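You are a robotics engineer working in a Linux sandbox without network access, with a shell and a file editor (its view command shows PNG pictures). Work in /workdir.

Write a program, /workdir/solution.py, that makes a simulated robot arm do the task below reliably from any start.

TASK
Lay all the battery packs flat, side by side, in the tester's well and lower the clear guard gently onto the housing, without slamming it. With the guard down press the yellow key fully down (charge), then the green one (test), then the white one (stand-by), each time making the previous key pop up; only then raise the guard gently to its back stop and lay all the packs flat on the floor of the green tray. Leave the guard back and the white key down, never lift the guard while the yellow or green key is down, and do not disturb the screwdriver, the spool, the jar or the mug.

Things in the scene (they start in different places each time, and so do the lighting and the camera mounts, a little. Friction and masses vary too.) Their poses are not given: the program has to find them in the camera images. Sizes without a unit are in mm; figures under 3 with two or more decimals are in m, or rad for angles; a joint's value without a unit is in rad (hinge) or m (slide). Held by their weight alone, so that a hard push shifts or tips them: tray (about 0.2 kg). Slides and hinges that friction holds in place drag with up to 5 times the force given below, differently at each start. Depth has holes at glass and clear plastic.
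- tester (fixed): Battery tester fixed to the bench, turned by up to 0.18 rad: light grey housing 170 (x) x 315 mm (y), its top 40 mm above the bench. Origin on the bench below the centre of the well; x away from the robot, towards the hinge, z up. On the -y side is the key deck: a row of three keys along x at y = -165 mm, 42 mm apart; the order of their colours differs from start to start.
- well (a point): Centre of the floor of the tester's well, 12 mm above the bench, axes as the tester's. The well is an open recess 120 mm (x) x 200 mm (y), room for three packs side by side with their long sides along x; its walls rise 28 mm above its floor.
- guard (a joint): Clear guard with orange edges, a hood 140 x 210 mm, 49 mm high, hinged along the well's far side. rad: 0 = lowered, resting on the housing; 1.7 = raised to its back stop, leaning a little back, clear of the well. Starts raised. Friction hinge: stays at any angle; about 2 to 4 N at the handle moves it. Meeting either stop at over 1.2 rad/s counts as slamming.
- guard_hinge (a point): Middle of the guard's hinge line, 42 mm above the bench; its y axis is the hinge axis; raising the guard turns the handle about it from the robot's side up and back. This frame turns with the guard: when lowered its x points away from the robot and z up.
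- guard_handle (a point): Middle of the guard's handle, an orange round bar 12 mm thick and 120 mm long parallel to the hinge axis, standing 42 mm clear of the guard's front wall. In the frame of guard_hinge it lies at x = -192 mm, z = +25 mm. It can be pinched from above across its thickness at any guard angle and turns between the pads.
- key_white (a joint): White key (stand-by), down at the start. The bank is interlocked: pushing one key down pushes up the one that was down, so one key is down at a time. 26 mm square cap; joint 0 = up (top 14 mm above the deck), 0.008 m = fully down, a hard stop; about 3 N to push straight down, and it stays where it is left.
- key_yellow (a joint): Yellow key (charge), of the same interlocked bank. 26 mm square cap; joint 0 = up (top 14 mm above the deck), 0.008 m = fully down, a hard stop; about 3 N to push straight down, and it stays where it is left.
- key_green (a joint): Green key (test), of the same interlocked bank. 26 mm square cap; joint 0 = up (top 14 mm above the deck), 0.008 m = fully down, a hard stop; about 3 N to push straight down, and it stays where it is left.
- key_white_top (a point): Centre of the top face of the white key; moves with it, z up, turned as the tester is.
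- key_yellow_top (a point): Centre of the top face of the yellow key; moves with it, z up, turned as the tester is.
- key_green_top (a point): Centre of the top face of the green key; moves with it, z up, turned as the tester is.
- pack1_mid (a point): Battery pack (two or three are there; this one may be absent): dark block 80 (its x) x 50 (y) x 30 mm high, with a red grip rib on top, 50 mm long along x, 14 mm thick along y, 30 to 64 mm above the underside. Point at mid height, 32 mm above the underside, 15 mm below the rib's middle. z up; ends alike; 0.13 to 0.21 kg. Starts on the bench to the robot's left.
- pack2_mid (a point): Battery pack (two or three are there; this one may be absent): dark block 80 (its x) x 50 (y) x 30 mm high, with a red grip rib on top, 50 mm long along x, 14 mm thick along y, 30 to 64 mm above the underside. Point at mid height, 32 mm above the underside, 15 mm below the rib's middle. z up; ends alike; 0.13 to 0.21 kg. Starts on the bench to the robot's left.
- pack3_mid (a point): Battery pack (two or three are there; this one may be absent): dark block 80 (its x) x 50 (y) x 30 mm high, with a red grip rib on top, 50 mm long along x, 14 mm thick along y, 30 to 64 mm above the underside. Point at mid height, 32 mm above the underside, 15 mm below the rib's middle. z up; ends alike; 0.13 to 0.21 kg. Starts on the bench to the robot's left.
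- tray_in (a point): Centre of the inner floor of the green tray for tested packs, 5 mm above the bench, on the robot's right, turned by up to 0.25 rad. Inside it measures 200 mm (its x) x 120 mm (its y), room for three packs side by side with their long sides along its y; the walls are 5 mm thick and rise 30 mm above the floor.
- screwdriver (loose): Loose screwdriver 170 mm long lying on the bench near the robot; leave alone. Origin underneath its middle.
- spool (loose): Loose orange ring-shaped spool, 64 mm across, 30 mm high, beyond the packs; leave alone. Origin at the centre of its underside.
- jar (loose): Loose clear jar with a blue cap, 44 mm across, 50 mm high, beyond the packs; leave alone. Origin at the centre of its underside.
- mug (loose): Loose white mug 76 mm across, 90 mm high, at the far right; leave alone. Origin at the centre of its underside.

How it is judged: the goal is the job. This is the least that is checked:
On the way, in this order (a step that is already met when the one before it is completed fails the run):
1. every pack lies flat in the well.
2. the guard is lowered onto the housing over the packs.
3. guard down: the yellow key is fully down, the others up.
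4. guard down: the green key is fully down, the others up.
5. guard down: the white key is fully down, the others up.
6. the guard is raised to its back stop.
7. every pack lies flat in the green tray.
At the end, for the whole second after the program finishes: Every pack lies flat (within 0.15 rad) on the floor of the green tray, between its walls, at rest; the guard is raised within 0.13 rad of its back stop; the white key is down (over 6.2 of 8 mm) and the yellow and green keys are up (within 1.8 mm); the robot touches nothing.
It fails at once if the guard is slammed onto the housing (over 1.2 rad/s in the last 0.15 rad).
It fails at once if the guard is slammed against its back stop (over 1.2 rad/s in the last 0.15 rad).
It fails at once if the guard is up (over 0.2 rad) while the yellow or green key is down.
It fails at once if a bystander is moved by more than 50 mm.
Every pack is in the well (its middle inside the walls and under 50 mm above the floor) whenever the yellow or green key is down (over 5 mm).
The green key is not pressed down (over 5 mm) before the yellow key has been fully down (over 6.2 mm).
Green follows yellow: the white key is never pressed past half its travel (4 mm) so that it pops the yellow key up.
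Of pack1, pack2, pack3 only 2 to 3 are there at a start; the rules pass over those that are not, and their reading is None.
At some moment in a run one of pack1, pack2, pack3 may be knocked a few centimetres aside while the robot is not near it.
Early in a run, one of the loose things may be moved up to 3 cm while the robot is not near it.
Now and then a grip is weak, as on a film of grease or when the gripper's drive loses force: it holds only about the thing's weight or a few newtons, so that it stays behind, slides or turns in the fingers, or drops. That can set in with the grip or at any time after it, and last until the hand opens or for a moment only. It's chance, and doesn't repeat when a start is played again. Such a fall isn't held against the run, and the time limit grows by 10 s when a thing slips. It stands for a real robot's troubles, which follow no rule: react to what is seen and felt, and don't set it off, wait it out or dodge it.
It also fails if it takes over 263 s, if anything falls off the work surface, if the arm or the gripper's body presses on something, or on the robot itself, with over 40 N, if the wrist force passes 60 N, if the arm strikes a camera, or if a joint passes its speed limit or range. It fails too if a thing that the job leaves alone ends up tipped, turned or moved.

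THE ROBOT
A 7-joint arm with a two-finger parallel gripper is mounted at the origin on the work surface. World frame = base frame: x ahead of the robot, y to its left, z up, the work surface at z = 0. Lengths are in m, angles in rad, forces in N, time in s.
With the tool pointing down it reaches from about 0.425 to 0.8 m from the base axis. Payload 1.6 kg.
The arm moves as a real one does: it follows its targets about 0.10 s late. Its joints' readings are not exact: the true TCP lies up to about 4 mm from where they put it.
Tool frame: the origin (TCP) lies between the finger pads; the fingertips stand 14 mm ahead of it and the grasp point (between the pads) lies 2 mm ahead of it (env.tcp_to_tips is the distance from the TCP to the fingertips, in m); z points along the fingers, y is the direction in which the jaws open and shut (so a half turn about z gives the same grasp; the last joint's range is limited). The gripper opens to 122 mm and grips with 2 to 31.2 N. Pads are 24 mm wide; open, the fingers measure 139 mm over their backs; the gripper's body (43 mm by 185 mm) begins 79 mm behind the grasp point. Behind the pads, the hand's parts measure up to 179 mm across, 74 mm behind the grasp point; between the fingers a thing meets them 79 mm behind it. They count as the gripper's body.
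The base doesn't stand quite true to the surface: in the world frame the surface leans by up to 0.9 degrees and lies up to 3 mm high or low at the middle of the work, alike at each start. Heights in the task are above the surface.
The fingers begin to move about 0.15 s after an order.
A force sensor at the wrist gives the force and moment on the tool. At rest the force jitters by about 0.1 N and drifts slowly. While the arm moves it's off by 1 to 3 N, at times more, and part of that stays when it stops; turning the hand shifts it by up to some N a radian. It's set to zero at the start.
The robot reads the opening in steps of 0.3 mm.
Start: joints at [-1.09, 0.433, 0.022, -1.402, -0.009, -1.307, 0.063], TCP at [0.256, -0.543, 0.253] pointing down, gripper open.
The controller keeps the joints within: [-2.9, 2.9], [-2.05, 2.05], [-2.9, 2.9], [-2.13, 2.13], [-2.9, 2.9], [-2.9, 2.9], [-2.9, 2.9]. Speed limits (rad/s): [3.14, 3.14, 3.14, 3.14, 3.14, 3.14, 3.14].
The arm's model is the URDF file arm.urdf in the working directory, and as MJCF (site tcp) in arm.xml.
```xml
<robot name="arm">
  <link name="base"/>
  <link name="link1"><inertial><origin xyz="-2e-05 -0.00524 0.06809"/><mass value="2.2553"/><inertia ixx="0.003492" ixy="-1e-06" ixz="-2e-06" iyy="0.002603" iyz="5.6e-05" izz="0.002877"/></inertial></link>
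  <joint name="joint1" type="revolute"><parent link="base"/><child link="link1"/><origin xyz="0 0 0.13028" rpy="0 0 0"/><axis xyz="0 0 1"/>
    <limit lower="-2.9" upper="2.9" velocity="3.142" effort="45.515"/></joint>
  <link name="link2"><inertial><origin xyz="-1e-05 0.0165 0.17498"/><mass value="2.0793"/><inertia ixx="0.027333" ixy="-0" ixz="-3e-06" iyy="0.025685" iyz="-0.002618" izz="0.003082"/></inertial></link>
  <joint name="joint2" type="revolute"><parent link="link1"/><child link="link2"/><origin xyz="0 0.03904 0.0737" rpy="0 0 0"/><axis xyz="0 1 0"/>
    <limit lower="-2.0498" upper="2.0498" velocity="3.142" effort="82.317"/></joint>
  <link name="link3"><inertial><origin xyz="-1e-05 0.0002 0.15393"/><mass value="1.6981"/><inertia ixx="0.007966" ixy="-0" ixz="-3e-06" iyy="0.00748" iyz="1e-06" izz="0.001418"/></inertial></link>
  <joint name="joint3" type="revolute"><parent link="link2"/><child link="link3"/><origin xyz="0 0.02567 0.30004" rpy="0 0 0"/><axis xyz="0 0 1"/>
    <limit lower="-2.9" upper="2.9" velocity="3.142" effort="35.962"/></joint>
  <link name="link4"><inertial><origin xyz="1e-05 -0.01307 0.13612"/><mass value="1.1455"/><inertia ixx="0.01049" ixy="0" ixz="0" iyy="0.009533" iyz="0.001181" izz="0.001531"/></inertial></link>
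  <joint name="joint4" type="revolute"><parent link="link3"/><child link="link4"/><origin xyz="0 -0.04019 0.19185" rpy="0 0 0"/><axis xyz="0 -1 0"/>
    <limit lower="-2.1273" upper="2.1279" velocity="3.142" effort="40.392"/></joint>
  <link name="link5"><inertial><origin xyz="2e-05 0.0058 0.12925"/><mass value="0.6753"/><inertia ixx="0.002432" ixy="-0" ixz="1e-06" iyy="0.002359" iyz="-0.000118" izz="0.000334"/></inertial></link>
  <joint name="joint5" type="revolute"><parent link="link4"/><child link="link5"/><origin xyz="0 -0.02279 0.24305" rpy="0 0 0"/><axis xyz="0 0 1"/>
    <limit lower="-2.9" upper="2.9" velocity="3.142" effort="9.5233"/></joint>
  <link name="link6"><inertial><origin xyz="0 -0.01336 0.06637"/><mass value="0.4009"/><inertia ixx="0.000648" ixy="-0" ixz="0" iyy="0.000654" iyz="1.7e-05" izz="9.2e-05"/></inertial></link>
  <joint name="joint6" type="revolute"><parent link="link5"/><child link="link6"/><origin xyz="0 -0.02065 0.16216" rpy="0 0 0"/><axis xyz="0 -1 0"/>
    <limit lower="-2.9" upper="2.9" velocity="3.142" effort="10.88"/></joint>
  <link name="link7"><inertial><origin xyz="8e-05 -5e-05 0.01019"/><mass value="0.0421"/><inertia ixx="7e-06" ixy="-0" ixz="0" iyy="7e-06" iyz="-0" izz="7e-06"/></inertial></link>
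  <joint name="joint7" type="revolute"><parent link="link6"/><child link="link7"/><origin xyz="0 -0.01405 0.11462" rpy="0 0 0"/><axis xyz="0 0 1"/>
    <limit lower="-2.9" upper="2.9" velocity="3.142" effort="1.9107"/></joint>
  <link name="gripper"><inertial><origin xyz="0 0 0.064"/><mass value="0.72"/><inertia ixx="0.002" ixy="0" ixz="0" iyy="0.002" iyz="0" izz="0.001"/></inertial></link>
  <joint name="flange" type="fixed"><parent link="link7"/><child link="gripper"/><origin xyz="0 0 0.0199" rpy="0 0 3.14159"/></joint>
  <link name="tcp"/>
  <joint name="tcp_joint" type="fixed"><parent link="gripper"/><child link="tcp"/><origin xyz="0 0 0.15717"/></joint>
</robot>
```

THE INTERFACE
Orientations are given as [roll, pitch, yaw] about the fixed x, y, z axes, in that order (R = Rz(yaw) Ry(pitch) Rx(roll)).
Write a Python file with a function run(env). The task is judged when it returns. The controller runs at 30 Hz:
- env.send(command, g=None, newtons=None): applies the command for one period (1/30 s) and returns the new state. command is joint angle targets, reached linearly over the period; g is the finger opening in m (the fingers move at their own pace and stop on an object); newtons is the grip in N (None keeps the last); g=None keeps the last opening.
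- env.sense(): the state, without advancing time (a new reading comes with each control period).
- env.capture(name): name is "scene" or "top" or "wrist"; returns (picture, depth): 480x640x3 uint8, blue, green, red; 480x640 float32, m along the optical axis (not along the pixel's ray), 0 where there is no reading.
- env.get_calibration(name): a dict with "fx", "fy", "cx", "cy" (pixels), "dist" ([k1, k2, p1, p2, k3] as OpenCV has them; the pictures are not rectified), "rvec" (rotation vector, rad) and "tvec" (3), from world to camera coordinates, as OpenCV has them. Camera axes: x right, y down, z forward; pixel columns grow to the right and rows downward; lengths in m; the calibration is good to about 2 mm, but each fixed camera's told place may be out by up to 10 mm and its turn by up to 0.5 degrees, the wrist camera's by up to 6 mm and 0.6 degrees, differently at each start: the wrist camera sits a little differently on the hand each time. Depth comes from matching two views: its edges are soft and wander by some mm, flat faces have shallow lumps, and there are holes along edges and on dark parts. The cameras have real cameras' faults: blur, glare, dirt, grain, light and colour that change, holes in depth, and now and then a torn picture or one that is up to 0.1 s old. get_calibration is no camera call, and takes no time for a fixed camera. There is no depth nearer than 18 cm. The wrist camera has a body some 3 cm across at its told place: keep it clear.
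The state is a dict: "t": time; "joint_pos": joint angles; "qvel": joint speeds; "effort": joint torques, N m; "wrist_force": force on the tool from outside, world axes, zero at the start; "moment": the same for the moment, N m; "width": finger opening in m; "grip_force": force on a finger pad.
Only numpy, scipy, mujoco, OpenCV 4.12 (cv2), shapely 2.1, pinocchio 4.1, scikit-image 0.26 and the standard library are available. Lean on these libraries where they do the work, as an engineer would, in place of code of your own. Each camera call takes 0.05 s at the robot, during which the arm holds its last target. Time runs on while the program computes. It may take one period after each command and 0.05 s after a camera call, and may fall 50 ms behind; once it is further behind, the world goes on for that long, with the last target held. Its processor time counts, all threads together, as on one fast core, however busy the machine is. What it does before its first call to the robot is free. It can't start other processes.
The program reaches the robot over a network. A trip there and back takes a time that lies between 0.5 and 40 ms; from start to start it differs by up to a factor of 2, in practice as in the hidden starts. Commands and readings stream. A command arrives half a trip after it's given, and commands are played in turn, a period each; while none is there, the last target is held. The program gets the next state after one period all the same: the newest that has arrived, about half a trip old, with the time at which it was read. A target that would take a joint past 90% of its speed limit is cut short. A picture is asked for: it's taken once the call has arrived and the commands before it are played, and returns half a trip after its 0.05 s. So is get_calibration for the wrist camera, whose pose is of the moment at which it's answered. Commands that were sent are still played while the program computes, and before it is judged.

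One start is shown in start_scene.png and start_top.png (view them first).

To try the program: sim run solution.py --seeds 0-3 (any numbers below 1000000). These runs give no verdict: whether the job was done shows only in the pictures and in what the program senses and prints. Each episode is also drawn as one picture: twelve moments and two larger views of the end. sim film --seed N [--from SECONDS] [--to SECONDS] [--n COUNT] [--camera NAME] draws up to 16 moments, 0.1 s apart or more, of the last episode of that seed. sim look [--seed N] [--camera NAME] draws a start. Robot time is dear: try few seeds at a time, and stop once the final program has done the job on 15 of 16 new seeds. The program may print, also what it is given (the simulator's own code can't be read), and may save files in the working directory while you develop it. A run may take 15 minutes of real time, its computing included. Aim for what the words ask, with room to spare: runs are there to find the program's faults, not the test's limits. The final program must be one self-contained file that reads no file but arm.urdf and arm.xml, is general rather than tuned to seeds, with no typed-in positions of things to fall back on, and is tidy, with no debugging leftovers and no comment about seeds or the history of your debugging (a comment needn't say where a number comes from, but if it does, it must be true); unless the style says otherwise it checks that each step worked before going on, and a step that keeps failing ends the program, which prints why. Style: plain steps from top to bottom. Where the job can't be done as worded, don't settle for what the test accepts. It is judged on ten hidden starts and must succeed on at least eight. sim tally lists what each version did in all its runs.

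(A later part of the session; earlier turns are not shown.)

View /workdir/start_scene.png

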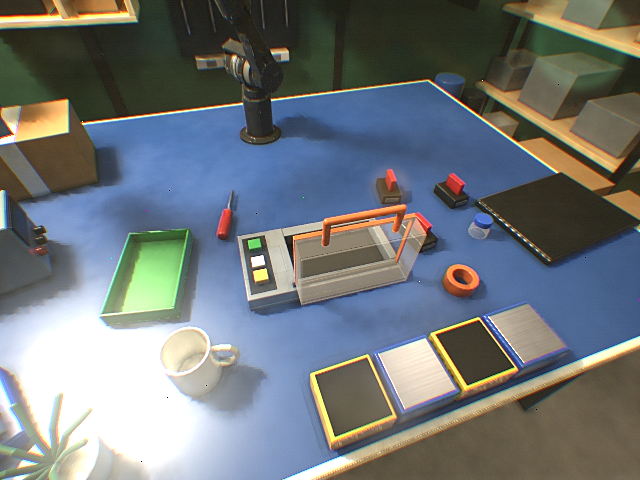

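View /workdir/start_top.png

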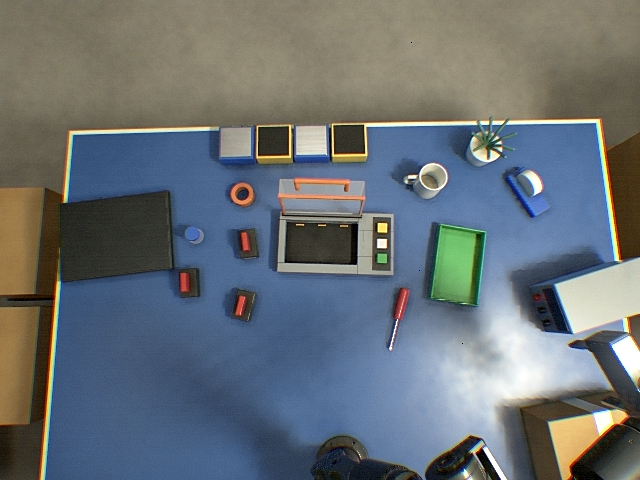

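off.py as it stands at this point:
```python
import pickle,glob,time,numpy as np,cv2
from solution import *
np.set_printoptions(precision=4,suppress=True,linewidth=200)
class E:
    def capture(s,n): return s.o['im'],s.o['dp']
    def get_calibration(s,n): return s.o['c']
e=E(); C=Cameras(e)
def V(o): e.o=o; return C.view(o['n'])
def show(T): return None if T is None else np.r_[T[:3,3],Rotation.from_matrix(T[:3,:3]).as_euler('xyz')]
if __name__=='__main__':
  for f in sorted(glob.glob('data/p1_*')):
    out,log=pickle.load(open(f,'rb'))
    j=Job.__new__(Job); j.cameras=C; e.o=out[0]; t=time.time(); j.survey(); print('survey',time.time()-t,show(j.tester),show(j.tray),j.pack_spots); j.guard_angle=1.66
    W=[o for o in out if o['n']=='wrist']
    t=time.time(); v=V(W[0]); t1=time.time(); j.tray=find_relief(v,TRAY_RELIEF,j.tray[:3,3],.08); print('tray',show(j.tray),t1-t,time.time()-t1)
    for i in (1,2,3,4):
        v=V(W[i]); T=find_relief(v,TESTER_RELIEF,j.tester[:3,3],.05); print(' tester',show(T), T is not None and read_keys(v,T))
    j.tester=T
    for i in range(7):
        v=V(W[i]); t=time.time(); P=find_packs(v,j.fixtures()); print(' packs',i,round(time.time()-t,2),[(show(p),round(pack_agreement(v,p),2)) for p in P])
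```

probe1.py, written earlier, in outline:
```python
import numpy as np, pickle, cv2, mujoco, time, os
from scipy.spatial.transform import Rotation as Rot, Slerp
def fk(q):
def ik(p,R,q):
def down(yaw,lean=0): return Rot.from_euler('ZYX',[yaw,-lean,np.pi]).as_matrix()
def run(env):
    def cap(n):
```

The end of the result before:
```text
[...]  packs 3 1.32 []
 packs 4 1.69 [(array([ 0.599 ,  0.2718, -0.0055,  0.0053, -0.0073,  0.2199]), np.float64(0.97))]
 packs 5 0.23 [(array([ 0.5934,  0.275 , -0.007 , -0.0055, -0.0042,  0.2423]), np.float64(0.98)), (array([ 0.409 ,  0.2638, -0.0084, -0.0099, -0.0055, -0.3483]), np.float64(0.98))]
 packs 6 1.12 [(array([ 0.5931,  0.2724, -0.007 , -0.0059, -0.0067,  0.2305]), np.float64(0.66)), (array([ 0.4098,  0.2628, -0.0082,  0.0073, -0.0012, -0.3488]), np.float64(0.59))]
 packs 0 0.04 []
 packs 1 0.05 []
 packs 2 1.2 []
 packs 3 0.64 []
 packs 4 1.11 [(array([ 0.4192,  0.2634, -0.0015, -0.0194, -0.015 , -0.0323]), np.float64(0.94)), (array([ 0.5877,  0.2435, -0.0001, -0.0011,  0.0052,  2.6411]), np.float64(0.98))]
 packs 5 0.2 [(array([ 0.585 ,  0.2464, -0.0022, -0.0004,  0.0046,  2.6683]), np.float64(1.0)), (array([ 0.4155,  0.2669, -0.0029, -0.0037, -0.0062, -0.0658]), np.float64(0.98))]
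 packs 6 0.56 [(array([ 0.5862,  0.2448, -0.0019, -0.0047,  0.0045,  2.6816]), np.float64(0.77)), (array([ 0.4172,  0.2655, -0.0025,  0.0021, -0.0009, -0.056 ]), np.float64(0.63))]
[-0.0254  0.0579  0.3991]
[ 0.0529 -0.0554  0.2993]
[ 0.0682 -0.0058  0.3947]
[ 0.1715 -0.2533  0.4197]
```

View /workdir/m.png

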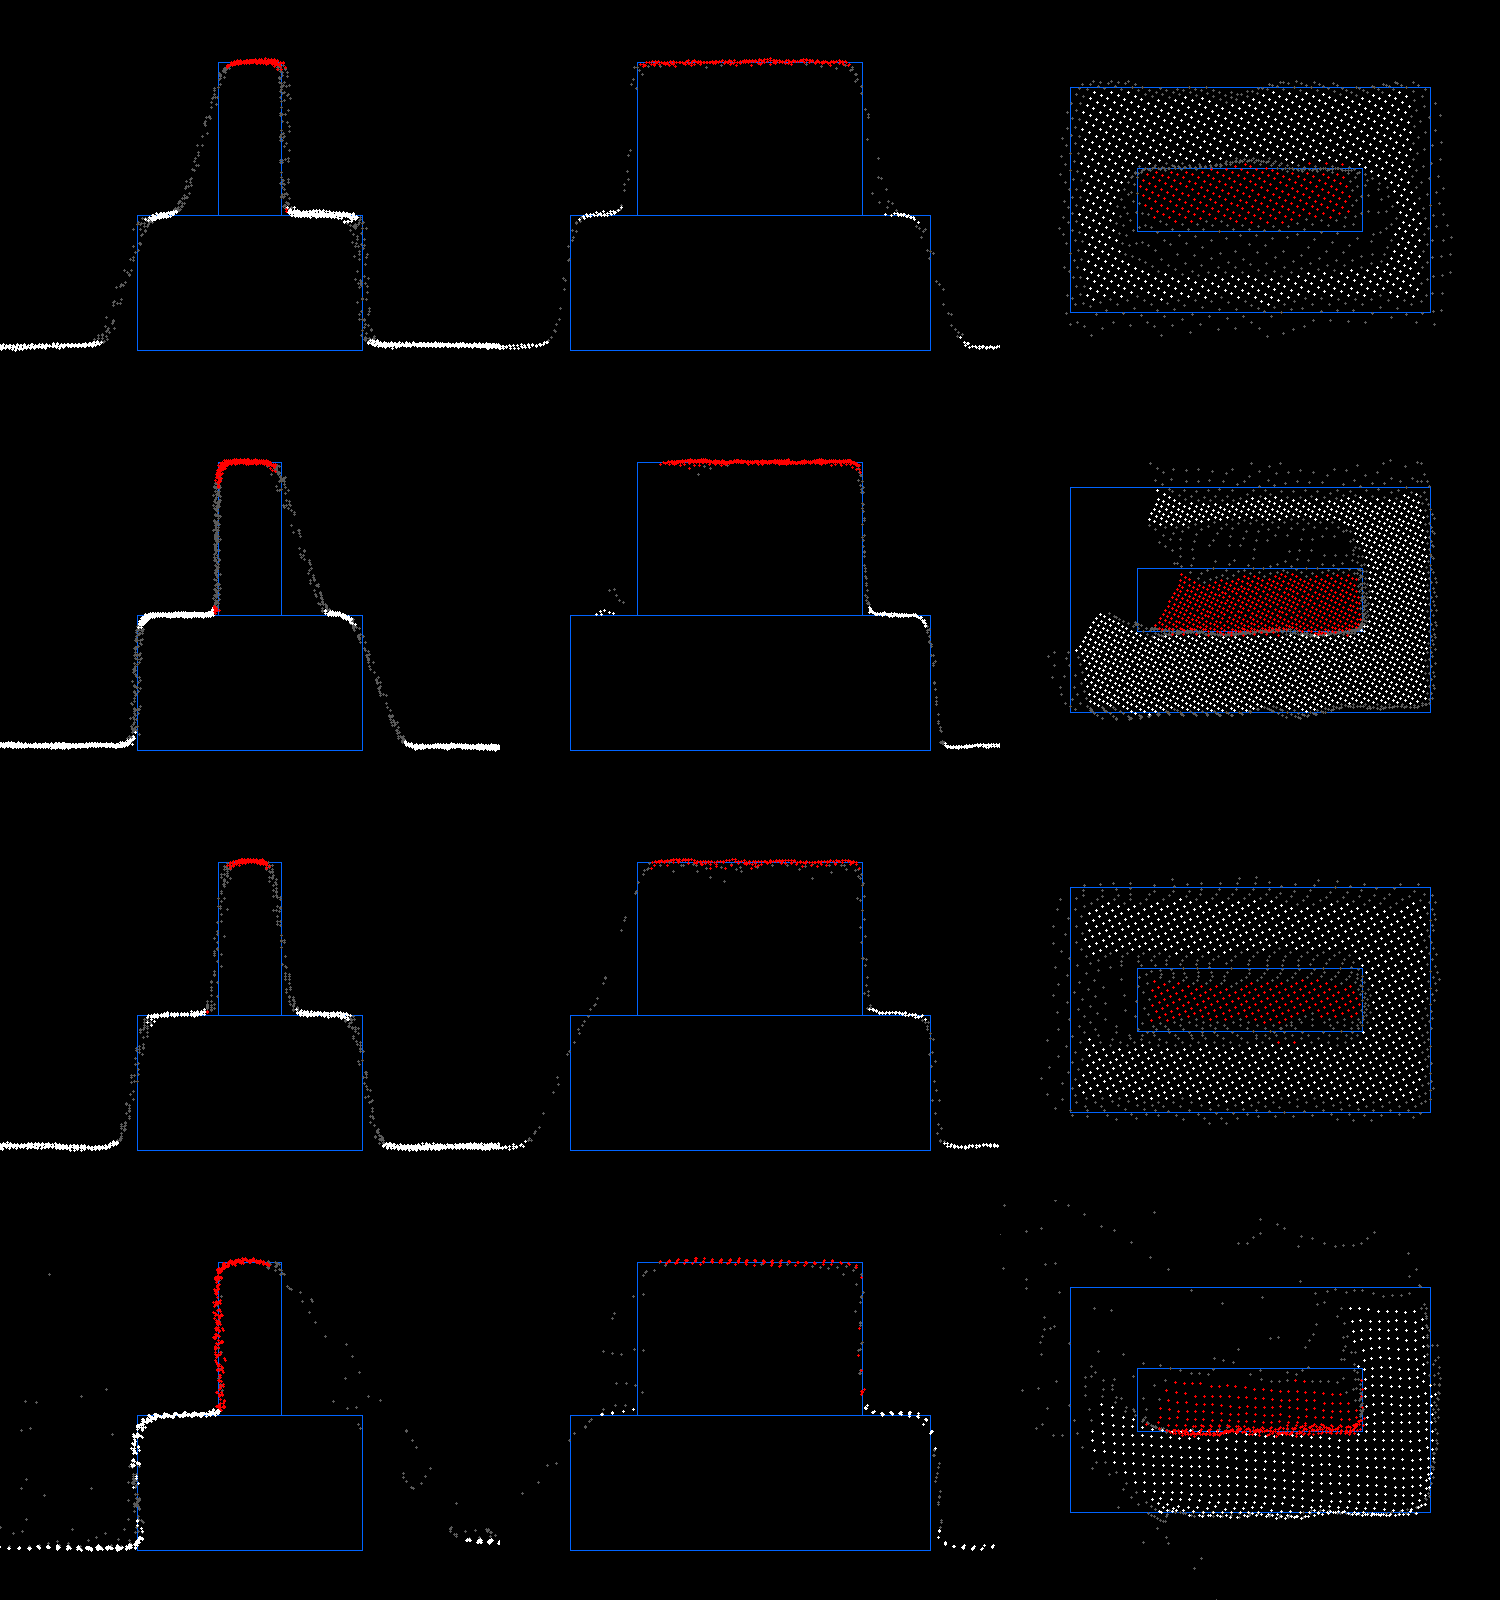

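```bash
cd /workdir; cat > wrap.txt <<'E'


_run = run
def run(env):
    import pickle, traceback
    rec = dict(steps=[], views=[])
    class W:
        tcp_to_tips = env.tcp_to_tips
        def sense(s): return env.sense()
        def send(s, q, g=None, n=None):
            g = HOOK(rec, q, g)
            st = env.send(q, g, n); rec['steps'].append((np.array(q), g, st)); return st
        def capture(s, n):
            r = env.capture(n); rec['views'].append(dict(n=n, im=r[0], dp=r[1], t=env.sense()['t'])); return r
        def get_calibration(s, n):
            c = env.get_calibration(n); rec['views'][-1]['c'] = c; return c
    init = Job.__init__
    def spy(self, e): init(self, e); rec['job'] = self
    Job.__init__ = spy
    try: _run(W())
    except Exception: traceback.print_exc(); print(traceback.format_exc())
    j = rec.pop('job'); rec.update(tester=j.tester, tray=j.tray, mount=j.cameras.mount)
    name = f"data/r_{int(j.tester[0,3]*1e4)}_{int(j.tester[1,3]*1e4)}.pkl"
    print(name, np.round(j.cameras.mount[:3,3]*1000,1)); pickle.dump(rec, open(name, 'wb'))
def HOOK(rec, q, g): return g
E
cat solution.py wrap.txt > dev.py; time sim run dev.py --seeds 1
```

```text
seed 1: stopped at 188.57 s: the program stopped with an error, or used up its computing time (188.57 s, 4.84 s of it while the program computed)
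  peaks (forces smoothed over 0.04 s; joint_speed as a share of its limit): {'wrist_N': 21.98, 'joint_speed': 0.58}
  printed:
    Traceback (most recent call last):
      File "/workdir/dev.py", line 938, in run
        print(name, np.round(j.cameras.mount[:3,3]*1000,1)); pickle.dump(rec, open(name, 'wb'))
                                                             ~~~~~~~~~~~^^^^^^^^^^^^^^^^^^^^^^^
    OSError: [Errno 27] File too large
       8.6 s  tester found; its three views agree to 0.4 mm
      15.0 s  0 flat in the well
      31.1 s  1 flat in the well
      47.7 s  1 flat in the well
      60.7 s  2 flat in the well
      78.5 s  3 flat in the well
      93.8 s  guard at -0.00 rad
     101.9 s  yellow pressed; keys are down by [0.6 7.7 1.5] mm
     107.4 s  green pressed; keys are down by [8.2 0.7 0.9] mm
     112.8 s  white pressed; keys are down by [0.8 0.7 8.4] mm
     127.5 s  guard at 1.69 rad
     130.6 s  0 flat in the tray
     149.8 s  1 flat in the tray
     168.9 s  2 flat in the tray
     188.5 s  3 flat in the tray
     188.5 s  done
    data/r_5891_463.pkl [ 2.1 -1.6 -0.4]
seed 1 drawn, picture: /workdir/pics/film_5_1.png
1 run

real	8m13.697s
user	0m0.057s
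sys	0m0.020s
```

View /workdir/pics/film_5_1.png

```bash
cd /workdir; ls -la data; wc -l solution.py; ulimit -a | grep file; df -h . | tail -1
```

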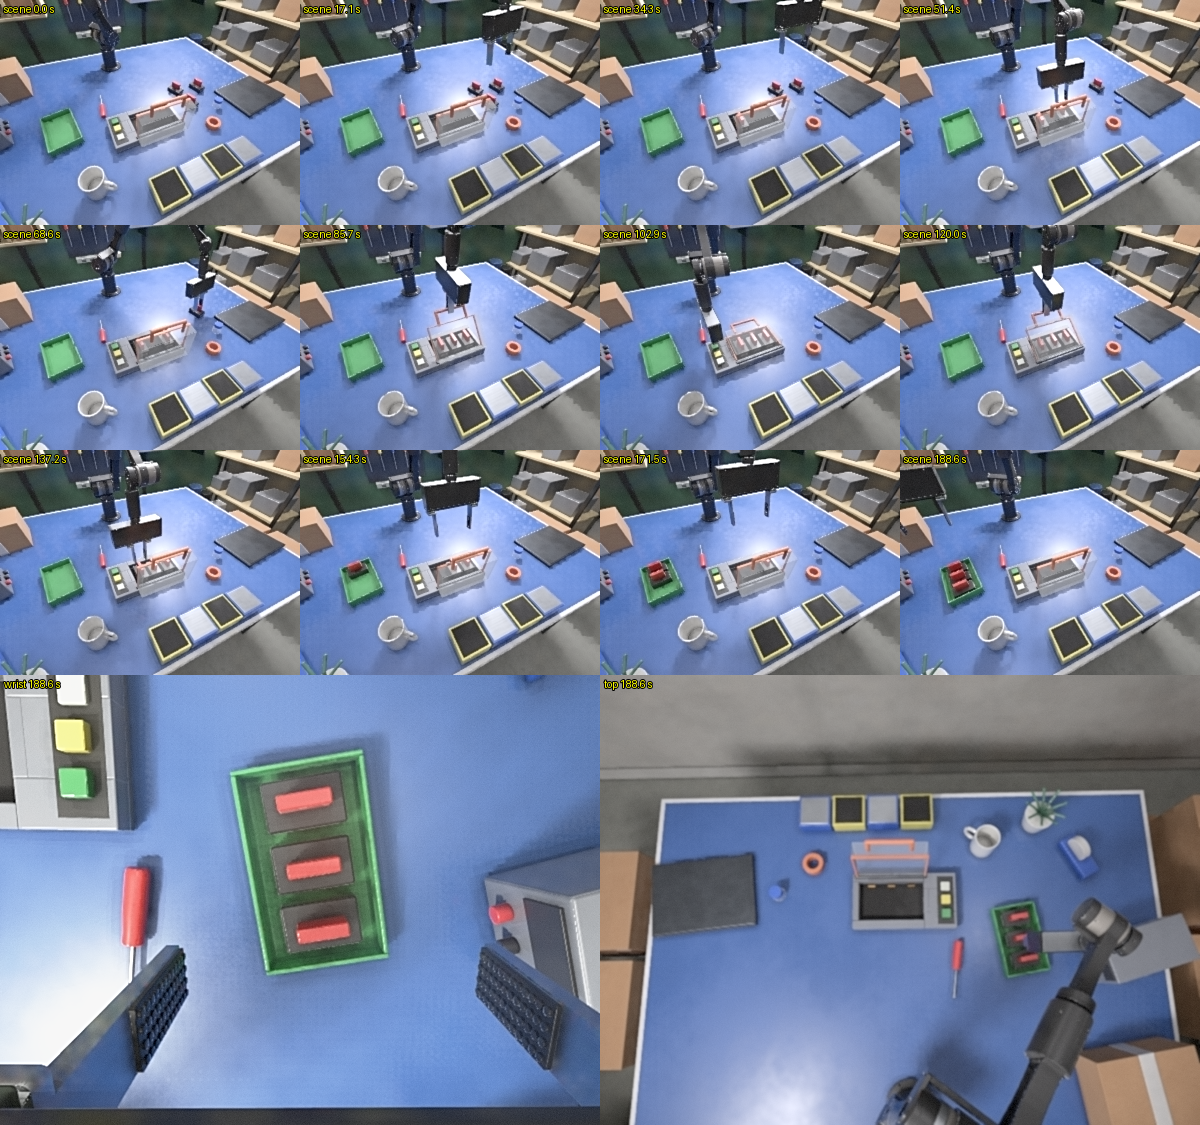

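```text
total 154468
drwxr-xr-x 2 agent agent     4096 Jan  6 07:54 .
drwxr-xr-x 4 agent agent     4096 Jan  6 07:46 ..
-rw-r--r-- 1 agent agent  6452431 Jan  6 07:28 p0.pkl
-rw-r--r-- 1 agent agent 28200052 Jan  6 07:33 p1_1093491.pkl
-rw-r--r-- 1 agent agent 28200052 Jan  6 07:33 p1_1093496.pkl
-rw-r--r-- 1 agent agent 28200052 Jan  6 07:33 p1_1093505.pkl
-rw-r--r-- 1 agent agent 67108864 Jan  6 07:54 r_5891_463.pkl
914 solution.py
core file size              (blocks, -c) 0
file size                   (blocks, -f) unlimited
open files                          (-n) 20000
file locks                          (-x) unlimited
/dev/vda        252G  2.1G   80G   3% /
```

```bash
cd /workdir; cat > rescue.py <<'E'
import pickle
u=pickle._Unpickler(open('data/r_5891_463.pkl','rb'))
try: u.load()
except Exception as e: print(repr(e))
vals=list(u.memo.values())
views=[v for v in vals if isinstance(v,dict) and 'dp' in v and 'c' in v]
steps=[v for v in vals if isinstance(v,tuple) and len(v)==3 and isinstance(v[2],dict) and 'qvel' in v[2]]
print(len(views),len(steps)); pickle.dump(dict(views=views,steps=steps),open('data/r1.pkl','wb'))
E
python rescue.py; cat > d.py <<'E'
from off import *
r=pickle.load(open('data/r1.pkl','rb')); Vs=r['views']
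class A:
    state={'t':0}; 
    def travel(s,T): pass
    def settle(s): e.o=next(it)
it=iter(Vs[1:]); j=Job.__new__(Job); j.cameras=C; j.arm=A(); e.o=Vs[0]; j.survey(); j.find_tester(); print(j.guard_angle, show(j.tester))
ims=[]
for o in Vs[5:]:
    v=V(o); P=find_packs(v,j.fixtures()); print(round(o['t'],1),[(show(inverse(j.tester)@p),round(pack_agreement(v,p),2)) for p in P]); ims.append(cv2.resize(o['im'],(400,300)))
ims=ims[:16]
cv2.imwrite('m.png',np.vstack([np.hstack(ims[i:i+4]) for i in range(0,16,4)]))
E
python d.py
cat > plot.py <<'E'
import numpy as np,cv2
def plot(t,series,name,W=1900):
    rows=[]
    for label,Y in series:
        Y=np.array(Y).reshape(len(t),-1); im=np.full((200,W,3),255,np.uint8); lo,hi=Y.min(),Y.max()+1e-9
        X=(t-t[0])/(t[-1]-t[0])*(W-1)
        for s in range(int(t[0])+1,int(t[-1])+1,max(1,int((t[-1]-t[0])/40))):
            x=int((s-t[0])/(t[-1]-t[0])*W); im[:,x]=220; cv2.putText(im,str(s),(x,195),0,.35,(0,0,0))
        if lo<0<hi: im[int(185-(0-lo)/(hi-lo)*170)]=200
        for k in range(Y.shape[1]): cv2.polylines(im,[np.int32(np.c_[X,185-(Y[:,k]-lo)/(hi-lo)*170])],False,[(0,0,255),(0,160,0),(255,0,0),(0,0,0)][k%4])
        cv2.putText(im,f'{label} {lo:.3f}..{hi:.3f}',(5,14),0,.5,(0,0,0)); im[-1]=0; rows.append(im)
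    cv2.imwrite(name,np.vstack(rows))
def steps(r,a,b,name):
    from probe1 import fk
    S=[s for s in r['steps'] if a<=s[2]['t']<=b]; t=np.array([s[2]['t'] for s in S])
    P=np.array([fk(s[2]['joint_pos'])[0] for s in S]); Q=np.array([fk(s[0])[0] for s in S])
    plot(t,[('pos',P-[.5,0,0]),('err mm',np.clip((Q-P)*1000,-10,10)),('F',[s[2]['wrist_force'] for s in S]),('width',[s[2]['width'] for s in S]),('grip',[s[2]['grip_force'] for s in S])],name)
E
python -c "
from plot import *; import pickle; r=pickle.load(open('data/r1.pkl','rb')); steps(r,30,50,'p1.png'); steps(r,78,128,'p2.png')"
```

View /workdir/m.png

View /workdir/p1.png

View /workdir/p2.png

```text
EOFError()
29 5460
   0.0 s  tester found; its three views agree to 0.4 mm
1.6379169845698929 [ 0.5892  0.0463  0.0008 -0.007  -0.0101 -0.014 ]
15.1 [(array([-0.0361,  0.227 , -0.0012, -0.0072,  0.0028,  0.321 ]), np.float64(0.98))]
18.4 [(array([-0.0385,  0.2281, -0.0027,  0.0001,  0.0021,  0.3388]), np.float64(0.99)), (array([-0.1624,  0.2157, -0.0024, -0.0013,  0.0048,  0.3829]), np.float64(0.82))]
31.2 [(array([-0.0042, -0.0609,  0.0107, -0.0034,  0.0024,  0.0115]), np.float64(0.98))]
33.5 [(array([-0.1384,  0.3444, -0.0016,  0.0097,  0.0035,  0.2409]), np.float64(0.93)), (array([-0.1625,  0.2165, -0.0017,  0.0026,  0.0015,  0.3831]), np.float64(0.95))]
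36.3 [(array([-0.1377,  0.3445, -0.0017,  0.0062,  0.0027,  0.2438]), np.float64(0.97)), (array([-0.1629,  0.2153, -0.0017,  0.0019,  0.0023,  0.4194]), np.float64(1.0))]
47.7 [(array([-0.0035, -0.0607,  0.0109, -0.0017,  0.0016,  0.0078]), np.float64(0.99)), (array([-0.02  ,  0.0482,  0.011 , -0.0013,  0.0044,  3.1174]), np.float64(0.97))]
50.3 [(array([-0.0043, -0.0602,  0.0099,  0.0019, -0.0001, -0.0007]), np.float64(0.99)), (array([-0.02  ,  0.048 ,  0.0102,  0.0017,  0.003 , -0.0182]), np.float64(1.0))]
60.8 [(array([-0.002 ,  0.0626,  0.011 ,  0.0061, -0.0034, -3.1364]), np.float64(1.0)), (array([-0.0034, -0.0609,  0.0109,  0.0028,  0.0027, -0.0005]), np.float64(0.98))]
63.2 [(array([-0.0032,  0.0654,  0.0097,  0.0064,  0.0008,  0.0243]), np.float64(0.99)), (array([-0.1378,  0.3446, -0.0016,  0.0008, -0.0035,  0.2376]), np.float64(0.92))]
66.3 [(array([-0.1391,  0.3442, -0.0027,  0.0043,  0.0026,  0.2473]), np.float64(1.0))]
78.6 [(array([-0.0035, -0.0601,  0.0107,  0.0117, -0.0005,  0.0129]), np.float64(0.97)), (array([-0.0017,  0.0625,  0.011 ,  0.0065, -0.0015,  3.1299]), np.float64(1.0)), (array([-0.0034,  0.001 ,  0.0108, -0.0019, -0.0015, -0.0355]), np.float64(0.99))]
93.8 []
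96.6 []
102.0 []
107.4 []
112.8 []
127.6 [(array([-0.0032, -0.0592,  0.0109,  0.0028,  0.0014, -3.0988]), np.float64(0.99)), (array([-0.0006,  0.0633,  0.0111, -0.0044, -0.0071,  0.0222]), np.float64(0.94))]
130.7 []
133.5 [(array([-0.004 , -0.0597,  0.0108,  0.001 ,  0.0028,  0.0116]), np.float64(0.95)), (array([-0.0032,  0.063 ,  0.0109,  0.0072,  0.0039,  3.1404]), np.float64(0.95)), (array([-0.0043,  0.0011,  0.0107,  0.0049, -0.0064,  0.0095]), np.float64(0.99))]
136.4 [(array([-0.0019,  0.0612,  0.0104, -0.0089, -0.0008,  0.0069]), np.float64(0.94)), (array([-0.0038, -0.0001,  0.0103,  0.0033,  0.0012,  3.1406]), np.float64(1.0)), (array([-0.0036, -0.0607,  0.0104,  0.002 , -0.0007,  0.0002]), np.float64(1.0))]
149.8 [(array([-0.1764, -0.4057,  0.006 ,  0.0036,  0.0061,  1.7538]), np.float64(0.94))]
152.8 [(array([-0.0032,  0.0626,  0.011 , -0.0049, -0.0034, -0.0024]), np.float64(0.92)), (array([-0.0034,  0.0016,  0.0109, -0.0079, -0.0042, -0.0185]), np.float64(0.99))]
155.3 [(array([-0.0028,  0.0622,  0.0102, -0.0001, -0.001 ,  3.135 ]), np.float64(1.0)), (array([-0.0036,  0.0007,  0.0101,  0.0044,  0.0007,  0.0372]), np.float64(1.0))]
168.9 [(array([-0.1762, -0.4056,  0.0061, -0.0002,  0.0015,  1.7457]), np.float64(0.9)), (array([-0.1162, -0.3938,  0.0062, -0.0021,  0.0068,  1.7511]), np.float64(0.98))]
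```

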